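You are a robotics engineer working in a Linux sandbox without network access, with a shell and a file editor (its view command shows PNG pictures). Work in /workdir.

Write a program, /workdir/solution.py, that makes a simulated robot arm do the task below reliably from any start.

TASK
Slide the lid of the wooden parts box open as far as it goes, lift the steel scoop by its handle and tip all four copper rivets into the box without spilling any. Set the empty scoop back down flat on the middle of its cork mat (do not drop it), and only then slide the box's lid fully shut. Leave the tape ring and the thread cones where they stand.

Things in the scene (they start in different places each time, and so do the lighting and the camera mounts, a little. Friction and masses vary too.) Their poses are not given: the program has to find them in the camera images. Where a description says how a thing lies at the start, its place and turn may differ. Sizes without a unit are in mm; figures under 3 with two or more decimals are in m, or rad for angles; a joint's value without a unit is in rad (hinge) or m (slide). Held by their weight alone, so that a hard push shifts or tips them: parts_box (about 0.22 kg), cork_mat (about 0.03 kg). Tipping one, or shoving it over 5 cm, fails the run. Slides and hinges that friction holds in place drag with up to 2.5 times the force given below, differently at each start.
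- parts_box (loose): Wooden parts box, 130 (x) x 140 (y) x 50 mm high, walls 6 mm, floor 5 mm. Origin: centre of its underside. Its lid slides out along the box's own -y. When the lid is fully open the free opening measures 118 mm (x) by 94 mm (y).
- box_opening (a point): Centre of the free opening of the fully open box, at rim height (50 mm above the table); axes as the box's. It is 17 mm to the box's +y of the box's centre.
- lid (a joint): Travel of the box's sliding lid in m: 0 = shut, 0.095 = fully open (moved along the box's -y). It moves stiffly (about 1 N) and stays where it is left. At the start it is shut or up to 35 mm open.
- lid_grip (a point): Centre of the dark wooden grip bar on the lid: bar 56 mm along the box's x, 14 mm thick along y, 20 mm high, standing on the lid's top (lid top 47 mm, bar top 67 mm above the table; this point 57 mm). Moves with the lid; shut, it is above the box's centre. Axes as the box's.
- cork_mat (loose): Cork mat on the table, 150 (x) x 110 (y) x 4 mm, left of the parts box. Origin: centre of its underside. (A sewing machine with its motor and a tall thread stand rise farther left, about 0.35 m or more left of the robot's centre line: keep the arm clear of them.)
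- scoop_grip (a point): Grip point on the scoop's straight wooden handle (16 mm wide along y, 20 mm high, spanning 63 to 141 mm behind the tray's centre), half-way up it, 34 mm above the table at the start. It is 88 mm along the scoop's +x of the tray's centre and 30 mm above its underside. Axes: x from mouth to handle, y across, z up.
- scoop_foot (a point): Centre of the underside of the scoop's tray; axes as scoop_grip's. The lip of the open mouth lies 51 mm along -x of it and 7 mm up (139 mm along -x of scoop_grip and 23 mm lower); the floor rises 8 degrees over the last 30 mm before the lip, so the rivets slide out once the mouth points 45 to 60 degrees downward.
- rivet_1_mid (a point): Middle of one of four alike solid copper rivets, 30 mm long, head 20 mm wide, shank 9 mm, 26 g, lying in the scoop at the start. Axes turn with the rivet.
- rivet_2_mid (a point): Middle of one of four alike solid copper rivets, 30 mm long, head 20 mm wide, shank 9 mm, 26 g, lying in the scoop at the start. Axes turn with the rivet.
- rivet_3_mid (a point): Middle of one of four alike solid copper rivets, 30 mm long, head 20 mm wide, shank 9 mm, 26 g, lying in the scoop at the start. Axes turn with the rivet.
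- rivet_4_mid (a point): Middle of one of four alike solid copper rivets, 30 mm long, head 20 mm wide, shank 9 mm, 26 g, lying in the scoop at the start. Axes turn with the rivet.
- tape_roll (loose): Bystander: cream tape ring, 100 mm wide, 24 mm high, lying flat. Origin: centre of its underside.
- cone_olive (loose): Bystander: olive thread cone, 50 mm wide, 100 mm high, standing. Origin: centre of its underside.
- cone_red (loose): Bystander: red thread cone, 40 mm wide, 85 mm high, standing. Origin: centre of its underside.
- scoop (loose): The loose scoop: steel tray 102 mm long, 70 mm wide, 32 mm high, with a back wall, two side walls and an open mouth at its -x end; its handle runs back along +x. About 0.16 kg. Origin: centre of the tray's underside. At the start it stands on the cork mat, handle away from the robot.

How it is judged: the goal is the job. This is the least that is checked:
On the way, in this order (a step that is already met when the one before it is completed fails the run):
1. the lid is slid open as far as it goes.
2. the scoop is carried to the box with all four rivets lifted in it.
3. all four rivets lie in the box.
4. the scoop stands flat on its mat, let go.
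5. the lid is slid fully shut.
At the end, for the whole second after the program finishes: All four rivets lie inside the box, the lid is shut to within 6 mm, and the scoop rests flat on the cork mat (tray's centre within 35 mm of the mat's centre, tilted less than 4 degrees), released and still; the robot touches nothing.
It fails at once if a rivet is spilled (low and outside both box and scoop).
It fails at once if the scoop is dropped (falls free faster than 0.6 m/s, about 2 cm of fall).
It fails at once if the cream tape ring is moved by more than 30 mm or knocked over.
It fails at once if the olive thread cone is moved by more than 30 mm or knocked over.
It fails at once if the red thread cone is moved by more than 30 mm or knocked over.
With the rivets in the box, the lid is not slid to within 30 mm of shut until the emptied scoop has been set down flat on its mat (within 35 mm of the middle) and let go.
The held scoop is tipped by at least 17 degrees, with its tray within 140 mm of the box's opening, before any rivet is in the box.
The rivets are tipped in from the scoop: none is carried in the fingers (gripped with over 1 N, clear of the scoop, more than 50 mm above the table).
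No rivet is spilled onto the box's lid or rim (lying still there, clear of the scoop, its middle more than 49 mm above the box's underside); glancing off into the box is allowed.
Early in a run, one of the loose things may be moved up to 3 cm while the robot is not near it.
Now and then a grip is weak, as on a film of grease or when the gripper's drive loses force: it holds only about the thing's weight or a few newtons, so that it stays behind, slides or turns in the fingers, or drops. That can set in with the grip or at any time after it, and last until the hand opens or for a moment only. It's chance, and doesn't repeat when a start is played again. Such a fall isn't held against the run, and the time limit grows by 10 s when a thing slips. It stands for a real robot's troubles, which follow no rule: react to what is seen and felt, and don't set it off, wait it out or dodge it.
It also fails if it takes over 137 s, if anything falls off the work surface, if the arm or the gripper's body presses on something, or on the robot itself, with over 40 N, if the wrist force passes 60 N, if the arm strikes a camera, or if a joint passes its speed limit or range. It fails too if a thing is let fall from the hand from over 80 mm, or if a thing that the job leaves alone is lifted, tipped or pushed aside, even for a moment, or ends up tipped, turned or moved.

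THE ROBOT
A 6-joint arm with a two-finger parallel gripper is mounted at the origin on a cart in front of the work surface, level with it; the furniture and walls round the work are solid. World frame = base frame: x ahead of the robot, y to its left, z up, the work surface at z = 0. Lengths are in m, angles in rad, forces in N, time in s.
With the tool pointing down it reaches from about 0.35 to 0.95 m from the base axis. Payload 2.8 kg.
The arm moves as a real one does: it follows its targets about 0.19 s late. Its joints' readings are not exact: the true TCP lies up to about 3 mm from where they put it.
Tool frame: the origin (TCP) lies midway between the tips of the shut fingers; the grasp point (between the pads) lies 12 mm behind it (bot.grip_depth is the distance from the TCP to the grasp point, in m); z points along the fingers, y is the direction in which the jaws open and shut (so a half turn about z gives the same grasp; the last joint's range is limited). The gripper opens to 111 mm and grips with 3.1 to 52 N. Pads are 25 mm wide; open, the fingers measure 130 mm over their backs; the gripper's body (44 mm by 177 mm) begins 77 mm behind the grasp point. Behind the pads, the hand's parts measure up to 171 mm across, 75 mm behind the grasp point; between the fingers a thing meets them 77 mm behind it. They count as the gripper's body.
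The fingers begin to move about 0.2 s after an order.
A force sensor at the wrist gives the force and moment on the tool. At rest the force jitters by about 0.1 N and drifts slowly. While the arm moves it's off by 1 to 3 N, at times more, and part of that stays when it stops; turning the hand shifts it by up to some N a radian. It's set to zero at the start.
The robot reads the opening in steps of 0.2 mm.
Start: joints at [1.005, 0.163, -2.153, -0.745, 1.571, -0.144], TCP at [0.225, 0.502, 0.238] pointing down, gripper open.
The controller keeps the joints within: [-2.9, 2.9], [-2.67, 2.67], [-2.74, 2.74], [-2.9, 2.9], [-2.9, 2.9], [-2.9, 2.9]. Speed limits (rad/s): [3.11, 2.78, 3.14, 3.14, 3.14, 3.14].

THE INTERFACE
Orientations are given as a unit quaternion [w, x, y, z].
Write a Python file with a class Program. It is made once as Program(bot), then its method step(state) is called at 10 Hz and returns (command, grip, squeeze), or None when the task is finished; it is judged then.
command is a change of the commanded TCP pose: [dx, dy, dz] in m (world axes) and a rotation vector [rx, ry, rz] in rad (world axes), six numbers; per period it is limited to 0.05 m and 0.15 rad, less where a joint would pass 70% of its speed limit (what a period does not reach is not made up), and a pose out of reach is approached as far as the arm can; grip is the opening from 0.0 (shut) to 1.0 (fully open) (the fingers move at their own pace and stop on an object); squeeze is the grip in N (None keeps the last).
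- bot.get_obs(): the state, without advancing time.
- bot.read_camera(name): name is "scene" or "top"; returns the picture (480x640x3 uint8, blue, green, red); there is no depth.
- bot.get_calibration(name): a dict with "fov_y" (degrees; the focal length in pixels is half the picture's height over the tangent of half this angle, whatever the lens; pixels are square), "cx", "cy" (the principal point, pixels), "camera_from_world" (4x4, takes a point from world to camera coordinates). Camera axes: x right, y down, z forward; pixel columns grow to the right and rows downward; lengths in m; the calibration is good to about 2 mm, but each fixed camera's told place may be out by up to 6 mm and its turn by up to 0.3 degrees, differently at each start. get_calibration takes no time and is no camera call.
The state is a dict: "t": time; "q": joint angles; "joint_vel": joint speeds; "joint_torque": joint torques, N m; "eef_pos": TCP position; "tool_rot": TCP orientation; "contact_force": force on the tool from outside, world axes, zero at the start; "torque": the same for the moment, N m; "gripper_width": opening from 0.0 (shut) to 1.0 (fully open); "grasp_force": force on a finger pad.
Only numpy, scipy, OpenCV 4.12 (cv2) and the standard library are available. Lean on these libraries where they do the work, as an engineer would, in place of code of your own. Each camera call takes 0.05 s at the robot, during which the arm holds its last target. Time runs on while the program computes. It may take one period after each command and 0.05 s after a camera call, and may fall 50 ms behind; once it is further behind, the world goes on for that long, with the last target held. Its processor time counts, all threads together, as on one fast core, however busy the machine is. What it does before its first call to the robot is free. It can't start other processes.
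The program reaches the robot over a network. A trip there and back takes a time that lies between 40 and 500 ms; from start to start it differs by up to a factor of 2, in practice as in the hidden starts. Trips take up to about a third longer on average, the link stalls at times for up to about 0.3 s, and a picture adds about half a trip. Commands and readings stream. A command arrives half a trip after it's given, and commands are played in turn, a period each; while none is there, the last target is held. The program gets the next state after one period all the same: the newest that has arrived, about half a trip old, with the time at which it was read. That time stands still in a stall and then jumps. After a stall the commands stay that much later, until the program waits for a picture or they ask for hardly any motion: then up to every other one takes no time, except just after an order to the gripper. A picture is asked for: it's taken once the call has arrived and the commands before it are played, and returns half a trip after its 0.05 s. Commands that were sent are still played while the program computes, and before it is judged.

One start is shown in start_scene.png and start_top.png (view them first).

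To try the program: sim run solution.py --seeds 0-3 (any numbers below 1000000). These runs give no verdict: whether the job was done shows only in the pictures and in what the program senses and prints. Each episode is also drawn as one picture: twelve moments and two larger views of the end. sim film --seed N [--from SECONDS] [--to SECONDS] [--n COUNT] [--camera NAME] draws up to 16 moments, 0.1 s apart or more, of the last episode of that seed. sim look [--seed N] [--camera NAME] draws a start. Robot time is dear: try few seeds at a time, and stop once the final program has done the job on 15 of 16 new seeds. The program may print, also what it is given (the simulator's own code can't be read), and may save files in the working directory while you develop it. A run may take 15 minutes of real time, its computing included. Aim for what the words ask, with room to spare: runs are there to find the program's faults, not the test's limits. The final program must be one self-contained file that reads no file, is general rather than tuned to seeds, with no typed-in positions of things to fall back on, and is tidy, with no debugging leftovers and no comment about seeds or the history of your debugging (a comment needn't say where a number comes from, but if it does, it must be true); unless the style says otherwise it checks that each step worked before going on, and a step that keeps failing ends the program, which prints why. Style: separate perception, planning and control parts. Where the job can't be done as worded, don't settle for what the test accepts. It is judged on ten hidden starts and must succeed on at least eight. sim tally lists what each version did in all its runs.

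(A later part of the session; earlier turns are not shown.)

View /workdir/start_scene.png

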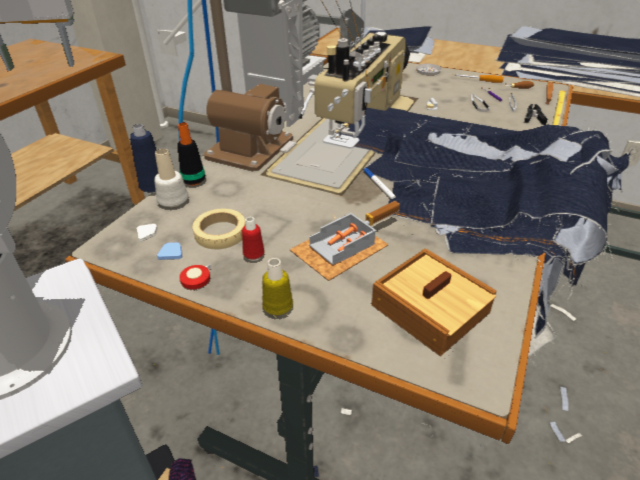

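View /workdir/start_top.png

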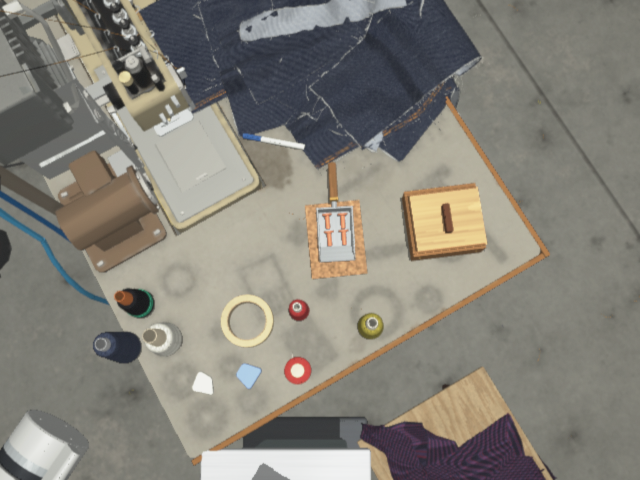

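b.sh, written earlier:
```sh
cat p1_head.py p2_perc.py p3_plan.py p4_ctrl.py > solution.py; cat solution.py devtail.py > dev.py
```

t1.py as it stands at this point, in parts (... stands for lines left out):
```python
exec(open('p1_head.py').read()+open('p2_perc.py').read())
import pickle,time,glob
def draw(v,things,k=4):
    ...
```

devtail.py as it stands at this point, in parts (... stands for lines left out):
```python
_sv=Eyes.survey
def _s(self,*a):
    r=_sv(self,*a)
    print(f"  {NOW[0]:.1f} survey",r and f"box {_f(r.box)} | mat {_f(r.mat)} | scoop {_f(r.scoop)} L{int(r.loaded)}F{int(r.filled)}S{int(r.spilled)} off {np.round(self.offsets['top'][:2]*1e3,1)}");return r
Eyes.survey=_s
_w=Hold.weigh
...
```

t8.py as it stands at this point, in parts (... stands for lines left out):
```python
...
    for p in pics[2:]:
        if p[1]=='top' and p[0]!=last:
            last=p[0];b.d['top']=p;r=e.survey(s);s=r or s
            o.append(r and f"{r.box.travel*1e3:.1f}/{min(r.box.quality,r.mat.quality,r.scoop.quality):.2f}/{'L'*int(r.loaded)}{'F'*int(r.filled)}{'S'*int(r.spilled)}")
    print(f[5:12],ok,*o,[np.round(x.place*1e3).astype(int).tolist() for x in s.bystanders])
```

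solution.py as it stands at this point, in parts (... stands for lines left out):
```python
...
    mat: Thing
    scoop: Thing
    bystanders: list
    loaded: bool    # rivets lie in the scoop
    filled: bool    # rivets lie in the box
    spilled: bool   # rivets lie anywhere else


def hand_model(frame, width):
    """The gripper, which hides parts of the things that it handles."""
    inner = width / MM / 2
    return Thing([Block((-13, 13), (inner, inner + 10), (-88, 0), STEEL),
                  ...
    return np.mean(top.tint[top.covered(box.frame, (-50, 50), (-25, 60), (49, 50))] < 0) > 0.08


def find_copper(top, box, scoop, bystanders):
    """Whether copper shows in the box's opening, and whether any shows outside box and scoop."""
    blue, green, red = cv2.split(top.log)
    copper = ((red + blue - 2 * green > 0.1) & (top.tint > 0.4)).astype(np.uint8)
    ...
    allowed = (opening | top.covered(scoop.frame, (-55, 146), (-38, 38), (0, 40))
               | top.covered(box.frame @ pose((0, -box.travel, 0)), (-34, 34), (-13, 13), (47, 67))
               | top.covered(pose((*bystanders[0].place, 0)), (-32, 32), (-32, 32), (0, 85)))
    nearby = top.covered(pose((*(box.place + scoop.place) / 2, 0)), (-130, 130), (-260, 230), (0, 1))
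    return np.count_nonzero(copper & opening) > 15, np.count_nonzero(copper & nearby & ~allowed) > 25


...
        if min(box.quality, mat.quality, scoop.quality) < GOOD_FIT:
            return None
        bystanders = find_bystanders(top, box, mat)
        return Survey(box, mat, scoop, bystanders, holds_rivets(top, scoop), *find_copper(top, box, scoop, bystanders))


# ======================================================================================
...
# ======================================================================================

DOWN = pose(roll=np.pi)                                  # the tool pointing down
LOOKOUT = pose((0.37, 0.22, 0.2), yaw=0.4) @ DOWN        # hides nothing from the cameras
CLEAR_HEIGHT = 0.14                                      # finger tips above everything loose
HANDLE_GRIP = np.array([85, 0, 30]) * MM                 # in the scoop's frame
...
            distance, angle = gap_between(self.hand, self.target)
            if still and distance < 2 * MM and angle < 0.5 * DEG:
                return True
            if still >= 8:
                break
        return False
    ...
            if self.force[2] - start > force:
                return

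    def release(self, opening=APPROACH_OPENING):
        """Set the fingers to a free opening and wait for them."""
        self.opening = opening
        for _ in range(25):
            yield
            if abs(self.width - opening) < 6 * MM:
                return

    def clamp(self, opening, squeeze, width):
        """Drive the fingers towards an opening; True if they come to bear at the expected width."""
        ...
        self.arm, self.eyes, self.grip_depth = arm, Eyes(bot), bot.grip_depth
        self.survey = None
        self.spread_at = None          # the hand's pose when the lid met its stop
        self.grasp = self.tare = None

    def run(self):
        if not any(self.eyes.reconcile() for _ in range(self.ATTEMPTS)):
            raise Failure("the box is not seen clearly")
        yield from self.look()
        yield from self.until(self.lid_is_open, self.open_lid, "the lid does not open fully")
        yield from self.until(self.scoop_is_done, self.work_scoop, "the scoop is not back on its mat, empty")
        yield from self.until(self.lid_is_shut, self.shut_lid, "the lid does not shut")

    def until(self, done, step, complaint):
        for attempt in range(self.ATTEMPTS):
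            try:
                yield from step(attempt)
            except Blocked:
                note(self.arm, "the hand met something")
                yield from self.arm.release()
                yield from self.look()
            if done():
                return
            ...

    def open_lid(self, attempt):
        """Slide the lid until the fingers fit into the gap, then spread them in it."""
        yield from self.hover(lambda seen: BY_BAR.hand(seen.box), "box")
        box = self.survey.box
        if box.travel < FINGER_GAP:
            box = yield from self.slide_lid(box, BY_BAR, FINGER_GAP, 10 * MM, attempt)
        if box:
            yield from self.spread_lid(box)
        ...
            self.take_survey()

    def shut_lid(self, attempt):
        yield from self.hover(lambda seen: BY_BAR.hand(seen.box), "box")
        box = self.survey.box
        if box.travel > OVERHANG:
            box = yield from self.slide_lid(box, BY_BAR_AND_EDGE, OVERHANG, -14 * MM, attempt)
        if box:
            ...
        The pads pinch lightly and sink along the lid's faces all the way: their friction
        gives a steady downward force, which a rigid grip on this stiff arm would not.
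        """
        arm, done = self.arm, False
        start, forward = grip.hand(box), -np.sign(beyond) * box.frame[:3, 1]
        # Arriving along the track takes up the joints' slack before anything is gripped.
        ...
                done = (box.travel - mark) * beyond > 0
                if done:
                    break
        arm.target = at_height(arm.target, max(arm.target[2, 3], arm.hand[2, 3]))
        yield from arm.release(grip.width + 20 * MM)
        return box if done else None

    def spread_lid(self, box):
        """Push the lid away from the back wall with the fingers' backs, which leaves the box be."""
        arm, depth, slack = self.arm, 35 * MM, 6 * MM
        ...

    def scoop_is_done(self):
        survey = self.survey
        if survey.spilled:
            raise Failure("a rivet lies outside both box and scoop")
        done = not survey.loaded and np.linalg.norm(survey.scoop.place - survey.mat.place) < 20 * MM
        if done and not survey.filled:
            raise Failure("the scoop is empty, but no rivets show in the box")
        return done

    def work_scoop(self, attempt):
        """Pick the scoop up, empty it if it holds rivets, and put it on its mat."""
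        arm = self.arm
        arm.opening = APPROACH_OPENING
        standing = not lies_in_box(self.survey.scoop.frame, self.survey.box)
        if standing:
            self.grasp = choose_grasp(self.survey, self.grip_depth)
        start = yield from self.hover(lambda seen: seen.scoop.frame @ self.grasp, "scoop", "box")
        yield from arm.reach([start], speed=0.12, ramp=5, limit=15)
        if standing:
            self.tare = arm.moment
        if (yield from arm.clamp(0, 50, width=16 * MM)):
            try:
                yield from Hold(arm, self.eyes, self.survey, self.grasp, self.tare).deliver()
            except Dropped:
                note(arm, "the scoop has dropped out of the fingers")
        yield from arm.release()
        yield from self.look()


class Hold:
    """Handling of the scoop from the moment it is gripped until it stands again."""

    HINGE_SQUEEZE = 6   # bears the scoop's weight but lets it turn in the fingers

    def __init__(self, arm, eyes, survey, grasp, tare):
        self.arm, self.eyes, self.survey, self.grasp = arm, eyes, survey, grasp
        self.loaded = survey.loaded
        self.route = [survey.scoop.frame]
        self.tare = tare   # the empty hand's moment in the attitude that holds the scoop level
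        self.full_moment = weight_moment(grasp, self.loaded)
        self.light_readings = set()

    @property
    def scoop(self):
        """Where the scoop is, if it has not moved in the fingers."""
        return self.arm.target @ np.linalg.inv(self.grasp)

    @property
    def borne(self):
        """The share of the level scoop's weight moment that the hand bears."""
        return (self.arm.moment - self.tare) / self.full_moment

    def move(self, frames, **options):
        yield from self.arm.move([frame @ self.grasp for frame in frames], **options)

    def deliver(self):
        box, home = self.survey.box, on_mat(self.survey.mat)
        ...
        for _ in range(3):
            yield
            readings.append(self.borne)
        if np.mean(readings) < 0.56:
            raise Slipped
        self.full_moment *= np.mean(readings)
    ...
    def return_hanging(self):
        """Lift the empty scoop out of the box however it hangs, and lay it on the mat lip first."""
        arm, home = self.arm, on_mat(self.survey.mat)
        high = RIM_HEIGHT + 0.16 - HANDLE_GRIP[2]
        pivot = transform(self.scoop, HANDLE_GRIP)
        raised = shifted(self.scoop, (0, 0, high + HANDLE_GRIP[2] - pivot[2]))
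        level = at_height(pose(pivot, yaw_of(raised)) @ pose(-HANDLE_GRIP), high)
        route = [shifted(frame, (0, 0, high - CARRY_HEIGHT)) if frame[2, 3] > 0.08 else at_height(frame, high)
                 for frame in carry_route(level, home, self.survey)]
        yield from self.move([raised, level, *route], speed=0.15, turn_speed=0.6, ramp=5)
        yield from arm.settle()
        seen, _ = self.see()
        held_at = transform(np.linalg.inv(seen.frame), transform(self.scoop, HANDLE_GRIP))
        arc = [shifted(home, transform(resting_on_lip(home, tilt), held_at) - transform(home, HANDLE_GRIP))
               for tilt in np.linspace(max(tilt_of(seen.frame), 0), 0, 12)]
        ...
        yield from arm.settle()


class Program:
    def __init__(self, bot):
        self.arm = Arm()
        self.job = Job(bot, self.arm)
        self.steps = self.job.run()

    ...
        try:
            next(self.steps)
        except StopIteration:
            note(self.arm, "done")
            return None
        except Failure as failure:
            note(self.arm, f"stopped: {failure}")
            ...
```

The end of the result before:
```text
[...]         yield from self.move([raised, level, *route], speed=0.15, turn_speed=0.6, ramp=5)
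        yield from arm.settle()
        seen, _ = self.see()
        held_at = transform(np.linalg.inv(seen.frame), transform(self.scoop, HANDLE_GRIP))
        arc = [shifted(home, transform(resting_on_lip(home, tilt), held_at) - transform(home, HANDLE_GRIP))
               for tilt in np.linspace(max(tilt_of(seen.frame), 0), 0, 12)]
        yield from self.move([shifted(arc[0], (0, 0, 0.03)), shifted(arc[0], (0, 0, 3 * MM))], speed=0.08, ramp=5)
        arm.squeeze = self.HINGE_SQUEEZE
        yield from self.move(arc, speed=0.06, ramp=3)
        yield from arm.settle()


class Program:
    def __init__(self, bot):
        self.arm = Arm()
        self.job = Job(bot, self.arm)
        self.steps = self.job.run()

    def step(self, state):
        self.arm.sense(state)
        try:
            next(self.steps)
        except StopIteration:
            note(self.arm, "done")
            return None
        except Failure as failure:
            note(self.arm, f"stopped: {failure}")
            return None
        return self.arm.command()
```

```bash
cd /workdir; python3 - <<'E'
def rep(s,a,b):
    assert a in s,a
    return s.replace(a,b)
s=open('p4_ctrl.py').read()
s=rep(s,"still >= 8","still >= 12")
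s=rep(s,'''    def release(self, opening=APPROACH_OPENING):
        """Set the fingers to a free opening and wait for them."""
        self.opening = opening
        for _ in range(25):
            yield
            if abs(self.width - opening) < 6 * MM:
                return
''','''    def release(self, gain=34 * MM):
        """Open the fingers by so much and wait for them."""
        self.opening = min(self.width + gain, FULL_OPENING)
        for _ in range(25):
            yield
            if self.width > self.opening - 6 * MM:
                return

    def ease(self):
        """Stop pressing downward."""
        self.target = at_height(self.target, max(self.target[2, 3], self.hand[2, 3]))
''')
s=rep(s,'''                yield from self.arm.release()
''','''                self.arm.ease()
                yield from self.arm.release(14 * MM)
''')
s=rep(s,'''        arm.target = at_height(arm.target, max(arm.target[2, 3], arm.hand[2, 3]))
        yield from arm.release(grip.width + 20 * MM)
''','''        arm.ease()
        yield from arm.release(20 * MM)
''')
s=rep(s,'''        yield from self.hover(lambda seen: BY_BAR.hand(seen.box), "box")
        box = self.survey.box
        if box.travel > OVERHANG:''','''        box = self.survey.box
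        yield from self.arm.transit(at_height(BY_BAR.hand(box), CLEAR_HEIGHT))
        if box.travel > OVERHANG:''')
i=s.index("        arm, done = self.arm, False");j=s.index("    def spread_lid(")
s=s[:i]+'''        arm = self.arm
        start, forward = grip.hand(box), -np.sign(beyond) * box.frame[:3, 1]
        # Arriving along the track takes up the joints' slack before anything is gripped.
        yield from self.descend(shifted(start, -10 * MM * forward), grip.opening, limit=15)
        yield from arm.reach([start], speed=0.03, ramp=3, limit=15)
        done = False
        if (yield from arm.clamp(0, 11 + 1.5 * attempt, grip.width)):
            if self.spread_at is None:
                box = track_box(self.eyes.view("scene"), box, [arm.model])
                box = self.eyes.anchor(box, grip.y - box.travel, arm.hand)
            yield from arm.press(4, 5.5 * MM)
            for sink in np.array([2, 1.2, 1, 0.5]) * MM:
                box = yield from self.slide_stage(box, mark + beyond, sink)
                done = box is not None and (box.travel - mark) * beyond > 0
                if done or box is None:
                    break
        arm.ease()
        yield from arm.release(20 * MM)
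        return box if done else None

    def slide_stage(self, box, goal, sink):
        """Move the pinched lid one stage towards a travel; returns the box, or None if it did not stay."""
        arm = self.arm
        step = np.clip(goal - box.travel, -31 * MM, 31 * MM)
        stroke = -step * box.frame[:3, 1]
        path = [shifted(arm.target, share * stroke) @ pose((0, 0, depth * sink))
                for share, depth in ((0.35, 0.6), (1, 1))]
        yield from arm.move(path, speed=0.027, ramp=3, limit=42)
        yield from arm.wait(4)
        expected = replace(box, travel=np.clip(box.travel + step, 0, LID_TRAVEL))
        seen = track_box(self.eyes.view("scene"), expected, [arm.model])
        if seen.quality < GOOD_FIT:
            return None
        dragged = seen.frame[:3, 3] - box.frame[:3, 3]
        distance = np.linalg.norm(dragged)
        if distance < 12 * MM:
            return seen
        note(arm, "the box has moved with its lid; drawing it back")
        arm.squeeze = 4
        back = (0, 0, MM) - dragged * (distance + 5 * MM) / distance
        yield from arm.move([shifted(arm.target, back)], speed=0.03, ramp=3)
        return None

'''+s[j:]
s=rep(s,'''        if survey.spilled:
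            raise Failure("a rivet lies outside both box and scoop")
        done = not survey.loaded and np.linalg.norm(survey.scoop.place - survey.mat.place) < 20 * MM
        if done and not survey.filled:
            raise Failure("the scoop is empty, but no rivets show in the box")
        return done
''','''        if survey.stray_copper > 1.5 * self.copper_before + 25:
            raise Failure("a rivet lies outside both box and scoop")
        return not survey.loaded and survey.scoop_offset < 20 * MM
''')
s=rep(s,'''        yield from self.until(self.scoop_is_done''','''        self.copper_before = self.survey.stray_copper
        yield from self.until(self.scoop_is_done''')
s=rep(s,'''"the lid does not shut")
''','''"the lid does not shut")
        note(self.arm, f"done: the lid is {self.survey.box.travel / MM:.1f} mm from shut, "
                       f"the empty scoop {self.survey.scoop_offset / MM:.1f} mm from the mat's middle")
''')
s=rep(s,'''            note(self.arm, "done")
''','')
s=rep(s,"        self.grasp = self.tare = None\n","        self.grasp = self.tare = None  # kept from the last pick-up, should the scoop fall\n        self.copper_before = 0\n")
s=rep(s,'''        if np.mean(readings) < 0.56:''','''        if np.mean(readings) < 0.56:''')
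s=rep(s,'''        high = RIM_HEIGHT + 0.16 - HANDLE_GRIP[2]
        pivot = transform(self.scoop, HANDLE_GRIP)
        raised = shifted(self.scoop, (0, 0, high + HANDLE_GRIP[2] - pivot[2]))
        level = at_height(pose(pivot, yaw_of(raised)) @ pose(-HANDLE_GRIP), high)
        route = [shifted(frame, (0, 0, high - CARRY_HEIGHT)) if frame[2, 3] > 0.08 else at_height(frame, high)
                 for frame in carry_route(level, home, self.survey)]
''','''        pivot = transform(self.scoop, HANDLE_GRIP)
        rise = (0, 0, RIM_HEIGHT + 0.16 - pivot[2])
        raised = shifted(self.scoop, rise)
        level = pose(pivot + rise, yaw_of(raised)) @ pose(-HANDLE_GRIP)
        route = [at_height(frame, level[2, 3] + max(frame[2, 3] - RIM_HEIGHT - LOAD_CLEARANCE, 0))
                 for frame in carry_route(level, home, self.survey)]
''')
s=rep(s,'''        held_at = transform(''','''        # The hand keeps its attitude and follows the arc that the held spot takes about the lip.
        held_at = transform(''')
s=rep(s,'''class Program:
''','''class Program:
    """Runs the job one period at a time."""

''')
open('p4_ctrl.py','w').write(s)

s=open('p2_perc.py').read()
s=rep(s,'''    loaded: bool    # rivets lie in the scoop
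    filled: bool    # rivets lie in the box
    spilled: bool   # rivets lie anywhere else
''','''    loaded: bool        # rivets lie in the scoop
    stray_copper: int   # copper-coloured pixels outside box and scoop

    @property
    def scoop_offset(self):
        return np.linalg.norm(self.scoop.place - self.mat.place)
''')
s=rep(s,'''def find_copper(top, box, scoop, bystanders):
    """Whether copper shows in the box's opening, and whether any shows outside box and scoop."""''','''def count_stray_copper(top, box, mat, scoop, bystanders):
    """Copper-coloured pixels on the lid, the rim, the mat and the table round them."""''')
s=rep(s,"(box.place + scoop.place)","(box.place + mat.place)")
s=rep(s,"return np.count_nonzero(copper & opening) > 15, np.count_nonzero(copper & nearby & ~allowed) > 25","return np.count_nonzero(copper & nearby & ~allowed)")
s=rep(s,'''        return Survey(box, mat, scoop, bystanders, holds_rivets(top, scoop), *find_copper(top, box, scoop, bystanders))''','''        return Survey(box, mat, scoop, bystanders, holds_rivets(top, scoop),
                      count_stray_copper(top, box, mat, scoop, bystanders))''')
open('p2_perc.py','w').write(s)
s=open('p3_plan.py').read()
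s=rep(s,"pose((0.37, 0.22, 0.2), yaw=0.4) @ DOWN        # hides nothing from the cameras","pose((0.34, 0.28, 0.2), yaw=0.6) @ DOWN        # out of the cameras' way")
open('p3_plan.py','w').write(s)
s=open('devtail.py').read()
s=rep(s,"F{int(r.filled)}S{int(r.spilled)}","S{r.stray_copper}")
open('devtail.py','w').write(s)
s=open('t8.py').read()
s=rep(s,"{'F'*int(r.filled)}{'S'*int(r.spilled)}","{r.stray_copper}")
open('t8.py','w').write(s)
E
sh b.sh; python3 t8.py | cut -d'[' -f1; cat p1_head.py p2_perc.py p3_plan.py; awk 'length>120{print FILENAME": "FNR}' solution.py
```

```text
r104.85 True 28.8/0.98/L0 28.8/0.98/L0 28.9/0.98/L0 94.0/0.97/L0 94.1/0.97/0 -0.4/0.98/0 
r106.04 True 32.7/0.99/L0 32.7/0.99/L0 32.7/0.99/L0 93.8/0.99/L0 93.8/0.99/0 -0.5/1.00/0 
r45.477 True 12.2/1.00/L0 12.5/0.99/L0 94.2/0.99/L0 94.2/0.99/0 -0.4/0.99/0 
r48.155 True 28.3/0.99/L0 28.2/0.94/L0 94.1/0.94/L0 94.1/0.93/0 -0.3/0.91/0 
r53.797 True 29.6/0.98/L0 29.6/0.98/L0 29.9/0.98/L0 94.2/0.98/L0 94.1/0.99/0 0.1/0.99/0 
r67.862 True 26.4/0.98/L0 26.2/0.99/L0 95.3/0.99/L0 95.3/0.99/0 5.5/0.99/0 0.1/0.99/0 
r68.576 True 24.7/0.99/L0 24.6/0.99/L0 24.5/0.99/L0 94.3/0.98/L0 94.4/0.98/0 0.0/0.99/0 
r72.396 True 18.3/0.99/L0 18.3/1.00/L0 94.6/1.00/L0 94.6/1.00/L0 94.6/0.99/L0 94.6/0.99/0 0.1/0.99/0 
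r72.549 True 14.5/0.99/L0 14.4/0.99/L0 94.2/0.97/L0 94.2/0.97/0 -0.6/1.00/0 
r76.062 True 11.4/0.99/L0 11.4/0.99/L0 93.8/0.97/L0 93.7/0.97/0 -0.7/0.98/0 -0.3/0.98/0 -0.1/0.98/0 0.3/0.99/0 
r76.576 True 29.6/0.98/L0 29.7/0.98/L0 29.6/0.98/L0 94.0/0.98/L0 94.0/0.95/143 
r77.076 True 0.1/0.99/L0 0.1/0.99/L0 93.5/0.98/L0 93.5/0.98/0 -0.9/1.00/0 
r78.839 True 4.3/0.99/L0 4.3/0.99/L0 93.1/0.96/L0 93.0/0.95/0 -0.7/0.99/0 
r87.472 True 17.6/0.99/L0 17.6/0.99/L0 93.4/0.96/L0 93.4/0.96/0 -0.8/0.98/0 
r89.525 True 11.7/0.99/L0 11.6/1.00/L0 11.6/1.00/L0 94.7/1.00/L0 94.7/1.00/0 0.1/0.99/0 
r90.851 True 0.2/0.98/L0 0.2/0.98/L0 0.1/0.98/L0 93.3/0.98/L0 93.3/0.97/0 -0.8/0.93/0 
"""Open the parts box, tip the rivets in from the scoop, put the scoop back, shut the box.

Three parts: PERCEPTION fits block models of the things to the pictures, PLANNING turns
their poses into hand poses and routes, CONTROL plays those and checks every step.
Units are m, rad, N and s; poses are 4x4 matrices in the robot's base frame.
"""
from dataclasses import dataclass, replace
from itertools import product

import cv2
import numpy as np
from scipy.ndimage import map_coordinates, uniform_filter1d
from scipy.optimize import least_squares
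from scipy.spatial.transform import Rotation

MM = 1e-3
DEG = np.pi / 180
PERIOD = 0.1


class Failure(Exception):
    """A step that cannot be completed; the message says why."""


def pose(position=(0, 0, 0), yaw=0.0, tilt=0.0, roll=0.0):
    """Pose turned by yaw about z; a positive tilt raises its +x axis."""
    cy, sy, ct, st, cr, sr = (f(a) for a in (yaw, tilt, roll) for f in (np.cos, np.sin))
    frame = np.eye(4)
    frame[:3, :3] = (np.array([[cy, -sy, 0], [sy, cy, 0], [0, 0, 1]])
                     @ np.array([[ct, 0, -st], [0, 1, 0], [st, 0, ct]])
                     @ np.array([[1, 0, 0], [0, cr, -sr], [0, sr, cr]]))
    frame[:3, 3] = position
    return frame


def transform(frame, points):
    return np.asarray(points) @ frame[:3, :3].T + frame[:3, 3]


def shifted(frame, offset):
    """The pose moved by an offset given in world axes."""
    return pose(offset) @ frame


def gap_between(a, b):
    """Distance and angle between two poses."""
    return (np.linalg.norm(a[:3, 3] - b[:3, 3]),
            Rotation.from_matrix(a[:3, :3] @ b[:3, :3].T).magnitude())


def yaw_of(frame):
    return np.arctan2(-frame[0, 1], frame[1, 1])


def tilt_of(frame):
    return np.arctan2(frame[2, 0], frame[2, 2])


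# ======================================================================================
# THE THINGS
# ======================================================================================

LID_TRAVEL = 95 * MM
RIM_HEIGHT = 50 * MM
BACK_WALL = 64 * MM        # y of its inner face in the box's frame
OPENING_Y, OPENING_WIDTH = 17 * MM, 94 * MM
MAT_TOP = 4 * MM
LIP = np.array([-51, 0, 7]) * MM
SCOOP_MASS, RIVETS_MASS = 0.16, 4 * 0.026

# Tint (see View) of each material above that of the bare table.
STEEL, PALE_WOOD, CORK, DARK_WOOD = -0.25, 0.5, 0.8, 1.0


@dataclass
class Block:
    """A cuboid in its thing's frame, given by its extents in mm."""
    x: tuple
    y: tuple
    z: tuple
    tint: float
    slides: bool = False

    def bounds(self, travel=0.0):
        """Lowest and highest corner; a sliding block is moved along -y by the travel."""
        return np.array([self.x, self.y, self.z]).T * MM - [0, travel * self.slides, 0]


BODY = [Block((-65, -59), (-70, 70), (0, 50), DARK_WOOD),
        Block((59, 65), (-70, 70), (0, 50), DARK_WOOD),
        Block((-59, -54), (-70, 70), (47, 50), DARK_WOOD),
        Block((54, 59), (-70, 70), (47, 50), DARK_WOOD),
        Block((-65, 65), (64, 70), (0, 50), DARK_WOOD),
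        Block((-65, 65), (-70, -64), (0, 42), DARK_WOOD),
        Block((-65, 65), (-70, 70), (0, 5), DARK_WOOD)]
LID = [Block((-58, 58), (-70, 64), (44, 47), PALE_WOOD, slides=True),
       Block((-28, 28), (-7, 7), (47, 67), DARK_WOOD, slides=True)]
BOX = BODY + LID
MAT = [Block((-75, 75), (-55, 55), (0, 4), CORK)]
SCOOP = [Block((-21, 51), (-35, 35), (0, 32), STEEL),
         Block((-51, -21), (-35, 35), (4, 7), STEEL),
         Block((-51, -21), (-35, -33), (4, 26), STEEL),
         Block((-51, -21), (33, 35), (4, 26), STEEL),
         Block((51, 63), (-5, 5), (24, 32), STEEL),
         Block((63, 141), (-8, 8), (20, 40), DARK_WOOD)]


@dataclass
class Thing:
    """A block model at a pose; quality is the share of its outline seen in the picture."""
    blocks: list
    frame: np.ndarray
    travel: float = 0.0
    quality: float = 0.0

    @property
    def place(self):
        return self.frame[:2, 3]


@dataclass
class Bystander:
    """An upright cylinder to keep clear of."""
    place: np.ndarray
    radius: float
    height: float


@dataclass
class Survey:
    """Everything on the table, as seen with the arm out of the way."""
    box: Thing
    mat: Thing
    scoop: Thing
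    bystanders: list
    loaded: bool        # rivets lie in the scoop
    stray_copper: int   # copper-coloured pixels outside box and scoop

    @property
    def scoop_offset(self):
        return np.linalg.norm(self.scoop.place - self.mat.place)


def hand_model(frame, width):
    """The gripper, which hides parts of the things that it handles."""
    inner = width / MM / 2
    return Thing([Block((-13, 13), (inner, inner + 10), (-88, 0), STEEL),
                  Block((-13, 13), (-inner - 10, -inner), (-88, 0), STEEL),
                  Block((-23, 23), (-89, 89), (-170, -88), STEEL)], frame)


def footprint_distance(thing, places):
    """Distance in plan from each place to a thing that stands flat (0 within it)."""
    local = transform(np.linalg.inv(thing.frame), np.column_stack([places, np.zeros(len(places))]))[:, :2]
    bounds = np.array([block.bounds(thing.travel)[:, :2] for block in thing.blocks])
    nearest = np.clip(local[:, None], bounds[:, 0], bounds[:, 1])
    return np.linalg.norm(local[:, None] - nearest, axis=2).min(axis=1)


# ======================================================================================
# PERCEPTION
# ======================================================================================

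WORK_CENTRE, WORK_SIZE = np.array([0.55, -0.05]), (0.42, 0.75)   # the area that is searched


class View:
    """One picture with its calibration.

    Its tint, log(R * R / (G * B)), does not change in shadows: it is high on wood, cork
    and copper, and low on steel.
    """

    def __init__(self, image, calibration, offset=(0, 0, 0)):
        self.image = image
        focal = image.shape[0] / 2 / np.tan(calibration["fov_y"] * DEG / 2)
        lens = np.array([[focal, 0, calibration["cx"]], [0, focal, calibration["cy"]], [0, 0, 1]])
        camera_from_world = calibration["camera_from_world"] @ np.linalg.inv(pose(offset))
        self.matrix = lens @ camera_from_world[:3]
        self.centre = np.linalg.inv(camera_from_world)[:3, 3]
        haze = np.float32(np.percentile(image[::4, ::4], 0.5))
        self.log = np.log(np.maximum(image.astype(np.float32) - haze, 0) + 20)
        # White balance: most of the work area is bare table.
        table = self.plan_view(self.log, pose((*WORK_CENTRE, 0)), (0.25, 0.6), 5 * MM)
        self.log -= np.median(table - table[..., 1:2], axis=(0, 1))
        self.tint = 2 * self.log[..., 2] - self.log[..., 1] - self.log[..., 0]

    def project(self, points):
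        pixels = points @ self.matrix[:, :3].T + self.matrix[:, 3]
        return pixels[..., :2] / pixels[..., 2:]

    def rays(self, pixels):
        """Unit world directions through the pixels."""
        rays = np.column_stack([pixels, np.ones(len(pixels))]) @ np.linalg.inv(self.matrix[:, :3]).T
        return rays / np.linalg.norm(rays, axis=1, keepdims=True)

    def tint_at(self, pixels):
        return map_coordinates(self.tint, [pixels[..., 1], pixels[..., 0]], order=1, mode="nearest")

    def covered(self, frame, x, y, z):
        """Mask of the pixels covered by a cuboid with these extents, in mm, in the frame."""
        corners = self.project(transform(frame, np.array(list(product(x, y, z))) * MM))
        hull = cv2.convexHull(corners.round().astype(np.int32))
        return cv2.fillConvexPoly(np.zeros(self.tint.shape, np.uint8), hull, 1) > 0

    def plan_view(self, layer, frame, size, cell):
        """An image layer resampled on the frame's xy plane: rows run along x, columns along y."""
        rows, columns = (int(round(side / cell)) for side in size)
        grid = np.array([[0, cell, -size[0] / 2], [cell, 0, -size[1] / 2], [0, 0, 0], [0, 0, 1]])
        return cv2.warpPerspective(layer, self.matrix @ frame @ grid, (columns, rows),
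                                   flags=cv2.INTER_LINEAR | cv2.WARP_INVERSE_MAP)


def cast_rays(view, rays, things):
    """Distance to, and tint of, the first block on each ray (inf and 0 for the table)."""
    depth, tint = np.full(len(rays), np.inf), np.zeros(len(rays))
    for thing in things:
        origin = transform(np.linalg.inv(thing.frame), view.centre)
        slopes = 1 / (rays @ thing.frame[:3, :3] + 1e-12).T
        for block in thing.blocks:
            low, high = (block.bounds(thing.travel) - origin)[..., None] * slopes
            enter, leave = np.minimum(low, high).max(axis=0), np.maximum(low, high).min(axis=0)
            hit = (enter < leave) & (enter < depth)
            depth[hit], tint[hit] = enter[hit], block.tint
    return depth, tint


class Outline:
    """Points on the visible edges of a thing across which the tint changes."""

    SPACING = 5 * MM

    def __init__(self, view, thing, others=()):
        points, tangents, slides = [], [], []
        for block, axis, i, j in product(thing.blocks, range(3), range(2), range(2)):
            bounds = block.bounds(thing.travel)
            count = int((bounds[1, axis] - bounds[0, axis]) / self.SPACING)
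            if count < 2:
                continue
            edge = np.empty((count, 3))
            edge[:, axis] = np.linspace(*bounds[:, axis], count + 2)[1:-1]
            edge[:, axis - 1], edge[:, axis - 2] = bounds[i, axis - 1], bounds[j, axis - 2]
            points.append(edge)
            tangents += [np.eye(3)[axis]] * count
            slides += [block.slides] * count
        points, slides = np.vstack(points), np.array(slides)
        world = transform(thing.frame, points)
        pixels = view.project(world)
        along = view.project(transform(thing.frame, points + MM * np.array(tangents))) - pixels
        normals = along[:, ::-1] * [1, -1] / np.linalg.norm(along, axis=1, keepdims=True)
        sides = np.vstack([pixels + 0.05 * normals, pixels - 0.05 * normals])
        depth, tint = (a.reshape(2, -1) for a in cast_rays(view, view.rays(sides), [thing, *others]))
        step = tint[0] - tint[1]
        seen = depth.max(axis=0) > np.linalg.norm(world - view.centre, axis=1) - 2 * MM
        keep = seen & (np.abs(step) > 0.15)
        self.view, self.normals, self.step = view, normals[keep], step[keep]
        self.slide = np.outer(slides[keep], [0, -1, 0])
        self.points = points[keep] - thing.travel * self.slide

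    def pixels(self, frame, travel):
        return self.view.project(transform(frame, self.points + travel * self.slide))

    def rise(self, pixels, reach):
        """The picture's tint step across the pixels, as a share of the expected one."""
        side = reach * self.normals
        rise = (self.view.tint_at(pixels + side) - self.view.tint_at(pixels - side)) / self.step
        # Steel lies between the tints of the table and of the cloth, so its step has either sign.
        return np.where(np.abs(self.step) <= -STEEL, np.abs(rise), rise)

    def agreement(self, frame, travel, reach=1.5):
        """Per point, from -1 to 1: how well the picture shows its edge."""
        return np.clip(self.rise(self.pixels(frame, travel), reach), -1, 1)

    def match(self, frame, travel, reach):
        """The picture's edge nearest each point, within a reach in pixels, and its weight."""
        pixels = self.pixels(frame, travel)
        offsets = np.arange(-reach, reach + 0.01, 0.25)
        rise = self.rise(pixels + offsets[:, None, None] * self.normals, 0.75).T
        best = np.argmax(rise * (1 - 0.4 * (offsets / reach) ** 2), axis=1)
        peak = np.clip(rise, 0, None) ** 2 * (np.abs(offsets - offsets[best, None]) <= 1) + 1e-9
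        found = (peak * offsets).sum(axis=1) / peak.sum(axis=1)
        weight = np.clip(4 * rise[np.arange(len(best)), best] - 0.8, 0, 1)
        return pixels + found[:, None] * self.normals, weight


GOOD_FIT = 0.6   # least quality that is acted on
FLAT = (0, 1, 5)
FLAT_AND_LID = (0, 1, 5, 6)
IN_HAND = (0, 2, 4)
FREE = (0, 1, 2, 3, 4, 5)


def refine(views, thing, freedoms, others=()):
    """Fit the thing's outline to the pictures.

    The freedoms index [shift x, y, z, turn x, y, z, lid travel], in the thing's own axes.
    """
    def moved(values):
        change = np.zeros(7)
        change[list(freedoms)] = values
        step = pose(change[:3] * MM, change[5] * DEG, -change[4] * DEG, change[3] * DEG)
        return thing.frame @ step, thing.travel + change[6] * MM

    def misfit(values):
        return np.concatenate([weight * ((outline.pixels(*moved(values)) - edge) * outline.normals).sum(axis=1)
                               for outline, (edge, weight) in zip(outlines, matches)] + [0.02 * values])

    for reach in (5, 3, 2):
        outlines = [Outline(view, thing, others) for view in views]
        matches = [outline.match(thing.frame, thing.travel, reach) for outline in outlines]
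        fit = least_squares(misfit, np.zeros(len(freedoms)), loss="soft_l1", f_scale=0.4, max_nfev=8)
        thing = Thing(thing.blocks, *moved(fit.x))
    agreement = np.concatenate([outline.agreement(thing.frame, thing.travel) for outline in outlines])
    thing.quality = np.mean(agreement > 0.3)
    return thing


def search_table(view, patches, height, centre, size):
    """Best place and turn of a pattern of coloured and grey rectangles on a level plane.

    Each patch is (x extent, y extent, weight) in mm; positive weights want wood or cork.
    """
    cell, half = 3 * MM, 52
    size = np.add(size, 2 * half * cell)
    plan = view.plan_view(view.tint, pose((*centre, height)), size, cell)
    plan = np.clip(plan / 0.35, -0.15, 1)
< truncated lines 343-399 >
..._scoop(top, mat, box, centre, size):
    """The scoop standing on the mat or the table."""
    place, yaw = search_table(top, SCOOP_PATCHES, 36 * MM, centre, size)
    height = np.interp(footprint_distance(mat, place[None])[0], [0, 35 * MM], [MAT_TOP, 0])
    return refine([top], Thing(SCOOP, pose((*place, height), yaw)), FLAT, [mat, box])


def find_fallen_scoop(top, scene, box):
    """The scoop with its mouth in the box and its handle or underside on the far wall."""
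    def lying(x, y, z, yaw, tilt):
        return box.frame @ pose((x * MM, OPENING_Y + y * MM, z * MM), yaw * DEG, tilt * DEG) @ pose(-LIP), 0

    fits = []
    for height, tilt in ((28, 3), (15, 12), (28, 20), (15, 30), (15, 45)):
        guesses = [lying(x, y, height, yaw, tilt)
                   for x, y, yaw in product(range(-60, 21, 6), range(-18, 19, 6), range(-16, 17, 4))]
        guess = best_guess(top, Thing(SCOOP, lying(-40, 0, height, 0, tilt)[0]), guesses, [box])
        fits.append(refine([top, scene], refine([top, scene], guess, FREE, [box]), FREE, [box]))
    return max(fits, key=lambda fit: fit.quality)


def track_held_scoop(view, expected, pivot, others):
    """The scoop in the fingers; it may have swung about the pivot, or slid along its handle."""
    scoop = refine([view], Thing(SCOOP, expected), IN_HAND, others)
    if scoop.quality > 0.75:
        return scoop
    swings = []
    for swing in np.arange(-12, 85, 4) * DEG:
        swung = expected @ pose(pivot, tilt=swing) @ pose(-pivot)
        slides = [(swung @ pose((-x * MM, 0, z * MM)), 0) for x in range(-5, 50, 5) for z in (-8, -4, 0, 4)]
        guess = best_guess(view, Thing(SCOOP, swung), slides, others)
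        swings.append((Outline(view, guess, others).agreement(guess.frame, 0, reach=2).mean(), guess))
    swings.sort(key=lambda swing: -swing[0])
    fits = [refine([view], guess, IN_HAND, others) for _, guess in swings[:3]]
    return max([scoop, *fits], key=lambda fit: fit.quality)


def holds_rivets(view, scoop):
    """Whether anything but steel shows on the tray's floor."""
    return np.count_nonzero(view.tint[view.covered(scoop.frame, (-45, 45), (-27, 27), (6, 14))] > 0.5) > 15


def holds_steel(top, box):
    """Whether the scoop's tray shows in the box's opening."""
    return np.mean(top.tint[top.covered(box.frame, (-50, 50), (-25, 60), (49, 50))] < 0) > 0.08


def count_stray_copper(top, box, mat, scoop, bystanders):
    """Copper-coloured pixels on the lid, the rim, the mat and the table round them."""
    blue, green, red = cv2.split(top.log)
    copper = ((red + blue - 2 * green > 0.1) & (top.tint > 0.4)).astype(np.uint8)
    copper = cv2.morphologyEx(copper, cv2.MORPH_OPEN, np.ones((3, 3), np.uint8)) > 0
    opening = top.covered(box.frame, (-59, 59), ((BACK_WALL - box.travel) / MM, BACK_WALL / MM), (49, 50))
    allowed = (opening | top.covered(scoop.frame, (-55, 146), (-38, 38), (0, 40))
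               | top.covered(box.frame @ pose((0, -box.travel, 0)), (-34, 34), (-13, 13), (47, 67))
               | top.covered(pose((*bystanders[0].place, 0)), (-32, 32), (-32, 32), (0, 85)))
    nearby = top.covered(pose((*(box.place + mat.place) / 2, 0)), (-130, 130), (-260, 230), (0, 1))
    return np.count_nonzero(copper & nearby & ~allowed)


def find_bystanders(top, box, mat):
    """The red cone, the olive cone and the tape ring; from above, each is a ring of its own colour."""
    cell, plane = 3 * MM, pose((*WORK_CENTRE, 25 * MM))
    blue, green, red = cv2.split(top.plan_view(top.log, plane, WORK_SIZE, cell))
    cells = WORK_CENTRE - np.array(WORK_SIZE) / 2 + np.indices(red.shape).reshape(2, -1).T * cell
    free = (footprint_distance(box, cells) > 6 * MM) & (footprint_distance(mat, cells) > 0)
    radii = np.hypot(*np.mgrid[-20:21, -20:21]) * cell / MM
    found = []
    for colour, full, inner, outer, height in ((red + blue - 2 * green, 0.8, 8, 20, 85),      # red
                                               (2 * green - red - blue, 0.5, 10, 25, 100),    # olive
                                               (green - blue, 0.15, 40, 50, 24)):             # cream
        band, beside = (radii > inner) & (radii < outer), (radii > outer + 4) & (radii < outer + 10)
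        ring = (band / band.sum() - beside / beside.sum()).astype(np.float32)
        layer = np.clip(colour, 0, full) * free.reshape(red.shape)
        place = cells[np.argmax(cv2.filter2D(layer, -1, ring, borderType=cv2.BORDER_CONSTANT))]
        found.append(Bystander(place, outer * MM, height * MM))
        free &= np.linalg.norm(cells - place, axis=1) > (outer + 4) * MM
    return found


def unmoved(seen, thing):
    distance, angle = gap_between(seen.frame, thing.frame)
    return seen.quality > GOOD_FIT and distance < 7 * MM and angle < 3 * DEG


class Eyes:
    """Both cameras, with the offsets that bring them into line with the robot."""

    def __init__(self, bot):
        self.bot = bot
        self.offsets = {"top": np.zeros(3), "scene": np.zeros(3)}

    def view(self, name):
        return View(self.bot.read_camera(name), self.bot.get_calibration(name), self.offsets[name])

    def reconcile(self):
        """Split the cameras' disagreement on the box between them; False if it moved meanwhile."""
        first, scene, second = self.view("top"), self.view("scene"), self.view("top")
        above = find_box(first)
        again = refine([second], above, FLAT)
        aside = track_box(scene, refine([scene], above, FLAT))
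        if (min(above.quality, again.quality, aside.quality) < GOOD_FIT
                or gap_between(above.frame, again.frame)[0] > 1.5 * MM):
            return False
        disagreement = aside.frame[:3, 3] - above.frame[:3, 3]
        self.offsets["top"] += disagreement / 2
        self.offsets["scene"] -= disagreement / 2
        return True

    def anchor(self, box, seen_y, hand):
        """Correct both cameras, given that the hand is centred on seen_y along the box's y."""
        axis = box.frame[:3, 1]
        error = axis * (axis @ (hand[:3, 3] - box.frame[:3, 3]) - seen_y)
        for offset in self.offsets.values():
            offset += error
        return replace(box, frame=shifted(box.frame, error))

    def survey(self, earlier):
        """A Survey, or None if something is not seen well enough."""
        top = self.view("top")
        box, mat = find_box(top, earlier and earlier.box), find_mat(top, earlier and earlier.mat)
        scoop = find_scoop(top, mat, box, *search_area(mat))
        if scoop.quality < 0.85 and holds_steel(top, box):
            scoop = find_fallen_scoop(top, self.view("scene"), box)
        elif scoop.quality < 0.85:
            scoop = max(scoop, find_scoop(top, mat, box, WORK_CENTRE, WORK_SIZE), key=lambda fit: fit.quality)
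        box, mat = refine([top], box, FLAT_AND_LID, [scoop]), refine([top], mat, FLAT, [scoop])
        if min(box.quality, mat.quality, scoop.quality) < GOOD_FIT:
            return None
        bystanders = find_bystanders(top, box, mat)
        return Survey(box, mat, scoop, bystanders, holds_rivets(top, scoop),
                      count_stray_copper(top, box, mat, scoop, bystanders))


# ======================================================================================
# PLANNING
# ======================================================================================

DOWN = pose(roll=np.pi)                                  # the tool pointing down
LOOKOUT = pose((0.34, 0.28, 0.2), yaw=0.6) @ DOWN        # out of the cameras' way
CLEAR_HEIGHT = 0.14                                      # finger tips above everything loose
HANDLE_GRIP = np.array([85, 0, 30]) * MM                 # in the scoop's frame
POUR_TILT = 66 * DEG
CARRY_HEIGHT = 18 * MM
LOAD_CLEARANCE = 15 * MM


def at_height(frame, height):
    return shifted(frame, (0, 0, height - frame[2, 3]))


def over_box(box, y, height):
    """The hand upright over the box's centre line, its jaws along the lid's track."""
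    return box.frame @ pose((0, y, height)) @ DOWN


@dataclass
class LidGrip:
    """A way to pinch the lid: the TCP's place from the bar's centre line, and the hand's roll."""
    y: float
    z: float
    roll: float
    width: float
    opening: float

    def hand(self, box):
        return box.frame @ pose((0, self.y - box.travel, self.z), roll=self.roll) @ DOWN


BY_BAR = LidGrip(y=0, z=60 * MM, roll=0, width=14 * MM, opening=50 * MM)
# One finger on the bar and one on the lid's inner edge: pressing down then acts within the
# box's base even when the bar overhangs it, and so cannot tip the box.
BY_BAR_AND_EDGE = LidGrip(y=27.2 * MM, z=49.2 * MM, roll=-14 * DEG, width=74.4 * MM, opening=108 * MM)
OVERHANG = 75 * MM   # lid travel up to which pressing on the bar alone is safe


def wrist_margin(hand):
    """How far the wrist joint stays from the arm's full stretch and from the cones' tops."""
    shoulder, side, reach, wrist_link, tool = 0.297, 0.079, 0.767, 0.219, 0.232
    axis = hand[:3, 2]
    flange = hand[:3, 3] - tool * axis
    heading = np.arctan2(flange[1], flange[0]) - np.arcsin(side / np.hypot(*flange[:2]))
    link = np.cross(axis, [-np.sin(heading), np.cos(heading), 0])
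    joint = flange - wrist_link * link / np.linalg.norm(link)
    stretch = np.hypot(joint[:2] @ [np.cos(heading), np.sin(heading)], joint[2] - shoulder)
    return min(reach - stretch, joint[2] - 0.18)


def body_margin(hand, bystanders):
    """How far the underside of the gripper's body stays from the bystanders, beside or above them."""
    points = transform(hand, np.array(list(product((-22, 0, 22), range(-88, 89, 11), (-86,)))) * MM)
    return min(np.maximum(np.linalg.norm(points[:, :2] - other.place, axis=1) - other.radius,
                          points[:, 2] - other.height).min() for other in bystanders)


def pouring(box, tilt):
    """The scoop tipped about its lip, which stays just above the middle of the opening."""
    lip_x = np.interp(tilt, [0, POUR_TILT], [0, 16 * MM])
    lip_z = RIM_HEIGHT + np.interp(tilt, [0, 30 * DEG], [LOAD_CLEARANCE + LIP[2], 9 * MM])
    return box.frame @ pose((lip_x, OPENING_Y, lip_z), tilt=tilt) @ pose(-LIP)


def tipping(box, scoop, tilt):
    """Scoop poses over the box from the present tilt to another."""
    return [pouring(box, angle) for angle in np.linspace(tilt_of(scoop), tilt, 23)]


def choose_grasp(survey, grip_depth):
    """The hand's pose in the scoop's frame.

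    The hand leans back over the handle: upright, it would swing the arm's long wrist link
    down among the cones when the scoop is tipped.
    """
    grasps = [pose(HANDLE_GRIP, tilt=-lean * DEG) @ DOWN @ pose((0, 0, grip_depth)) for lean in range(15, 36, 5)]
    stations = [survey.scoop.frame, on_mat(survey.mat), pouring(survey.box, 0), pouring(survey.box, POUR_TILT)]

    def margin(grasp):
        hands = [station @ grasp for station in stations]
        return min(min(wrist_margin(hand), 3 * body_margin(hand, survey.bystanders)) for hand in hands)

    return max(grasps, key=margin)


def weight_moment(grasp, loaded):
    """The moment at the wrist sensor, about the jaws' axis, of the scoop held level."""
    sensor_x = (grasp @ pose((0, 0, -0.2)))[0, 3]
    return 9.81 * (SCOOP_MASS + loaded * RIVETS_MASS) * (sensor_x - 22 * MM)


def lies_in_box(scoop, box):
    return footprint_distance(Thing(BODY, box.frame), transform(scoop, [LIP])[:, :2])[0] == 0


def on_mat(mat):
    return mat.frame @ pose((0, 0, MAT_TOP))


def carry_route(start, goal, survey):
    """Level scoop poses from above start to above goal, as low as the things in the way allow.

    The route bows round a cone where that is cheaper than passing over it.
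    """
    share = np.linspace(0, 1, 41)
    outline = np.array([(x, y, 0) for x in np.linspace(-51, 51, 7) for y in (-35, 0, 35)]
                       + [(x, y, 0) for x in np.linspace(65, 141, 5) for y in (-18, 18)]) * MM
    yaws = yaw_of(start) + share * (yaw_of(goal) - yaw_of(start))
    line = start[:2, 3] + np.outer(share, goal[:2, 3] - start[:2, 3])
    routes = []
    for bow in np.arange(-0.06, 0.121, 0.02):
        places = line + np.outer(np.sqrt(4 * share * (1 - share)), [bow, 0])
        frames = [pose((*place, 0), yaw) for place, yaw in zip(places, yaws)]
        points = np.vstack([transform(frame, outline)[:, :2] for frame in frames])
        needed = np.where(footprint_distance(Thing(BODY, survey.box.frame), points) < 20 * MM,
                          RIM_HEIGHT + LOAD_CLEARANCE, CARRY_HEIGHT)
        for other in survey.bystanders:
            near = np.linalg.norm(points - other.place, axis=1) < other.radius + 20 * MM
            needed[near] = np.maximum(needed[near], other.height + LOAD_CLEARANCE + 5 * MM)
        needed = needed.reshape(len(share), -1).max(axis=1)
        distances = np.linalg.norm(places[:, None] - places, axis=2)
        heights = (needed - 2 * distances).max(axis=1)
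        cost = abs(bow) + 10 * max(heights.max() - RIM_HEIGHT - LOAD_CLEARANCE, 0)
        routes.append((cost, [at_height(frame, height) for frame, height in zip(frames, heights)]))
    return min(routes, key=lambda route: route[0])[1]


def way_to_ground(route, scoop):
    """The part of a carry route that leads from the scoop's pose to the nearest low stretch."""
    here = int(np.argmin([gap_between(frame, scoop)[0] for frame in route]))
    heights = np.array([frame[2, 3] for frame in route])
    low = np.flatnonzero(heights < heights.min() + MM)
    there = low[np.argmin(np.abs(low - here))]
    return route[here:there + 1] if there >= here else route[there:here + 1][::-1]


def resting_on_lip(flat, tilt):
    """The scoop tipped about its lip from a flat pose, still touching the ground."""
    tipped = flat @ pose(LIP, tilt=tilt) @ pose(-LIP)
    lowest = transform(tipped, np.array([(-51, 0, 4), (-21, 0, 0)]) * MM)[:, 2].min()
    return shifted(tipped, (0, 0, flat[2, 3] - lowest))


def schedule(waypoints, speed, turn_speed, ramp):
    """One pose per period along the waypoints; speeding up and turning corners takes ramp periods."""
    first = Rotation.from_matrix(waypoints[0][:3, :3])
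    turns = Rotation.from_matrix([frame[:3, :3] for frame in waypoints]) * first.inv()
    track = np.column_stack([[frame[:3, 3] for frame in waypoints], turns.as_rotvec()])
    steps = np.diff(track, axis=0)
    spans = np.maximum(np.linalg.norm(steps[:, :3], axis=1) / speed, np.linalg.norm(steps[:, 3:], axis=1) / turn_speed)
    times = np.concatenate([[0], np.cumsum(spans + 1e-9)])
    ticks = np.linspace(0, times[-1], int(np.ceil(times[-1] / PERIOD)) + 1)
    samples = np.column_stack([np.interp(ticks, times, column) for column in track.T])
    samples = uniform_filter1d(np.pad(samples, ((ramp // 2,) * 2, (0, 0)), mode="edge"), ramp, axis=0, mode="nearest")
    frames = np.tile(np.eye(4), (len(samples), 1, 1))
    frames[:, :3, :3] = (Rotation.from_rotvec(samples[:, 3:]) * first).as_matrix()
    frames[:, :3, 3] = samples[:, :3]
    return frames[1:]
```

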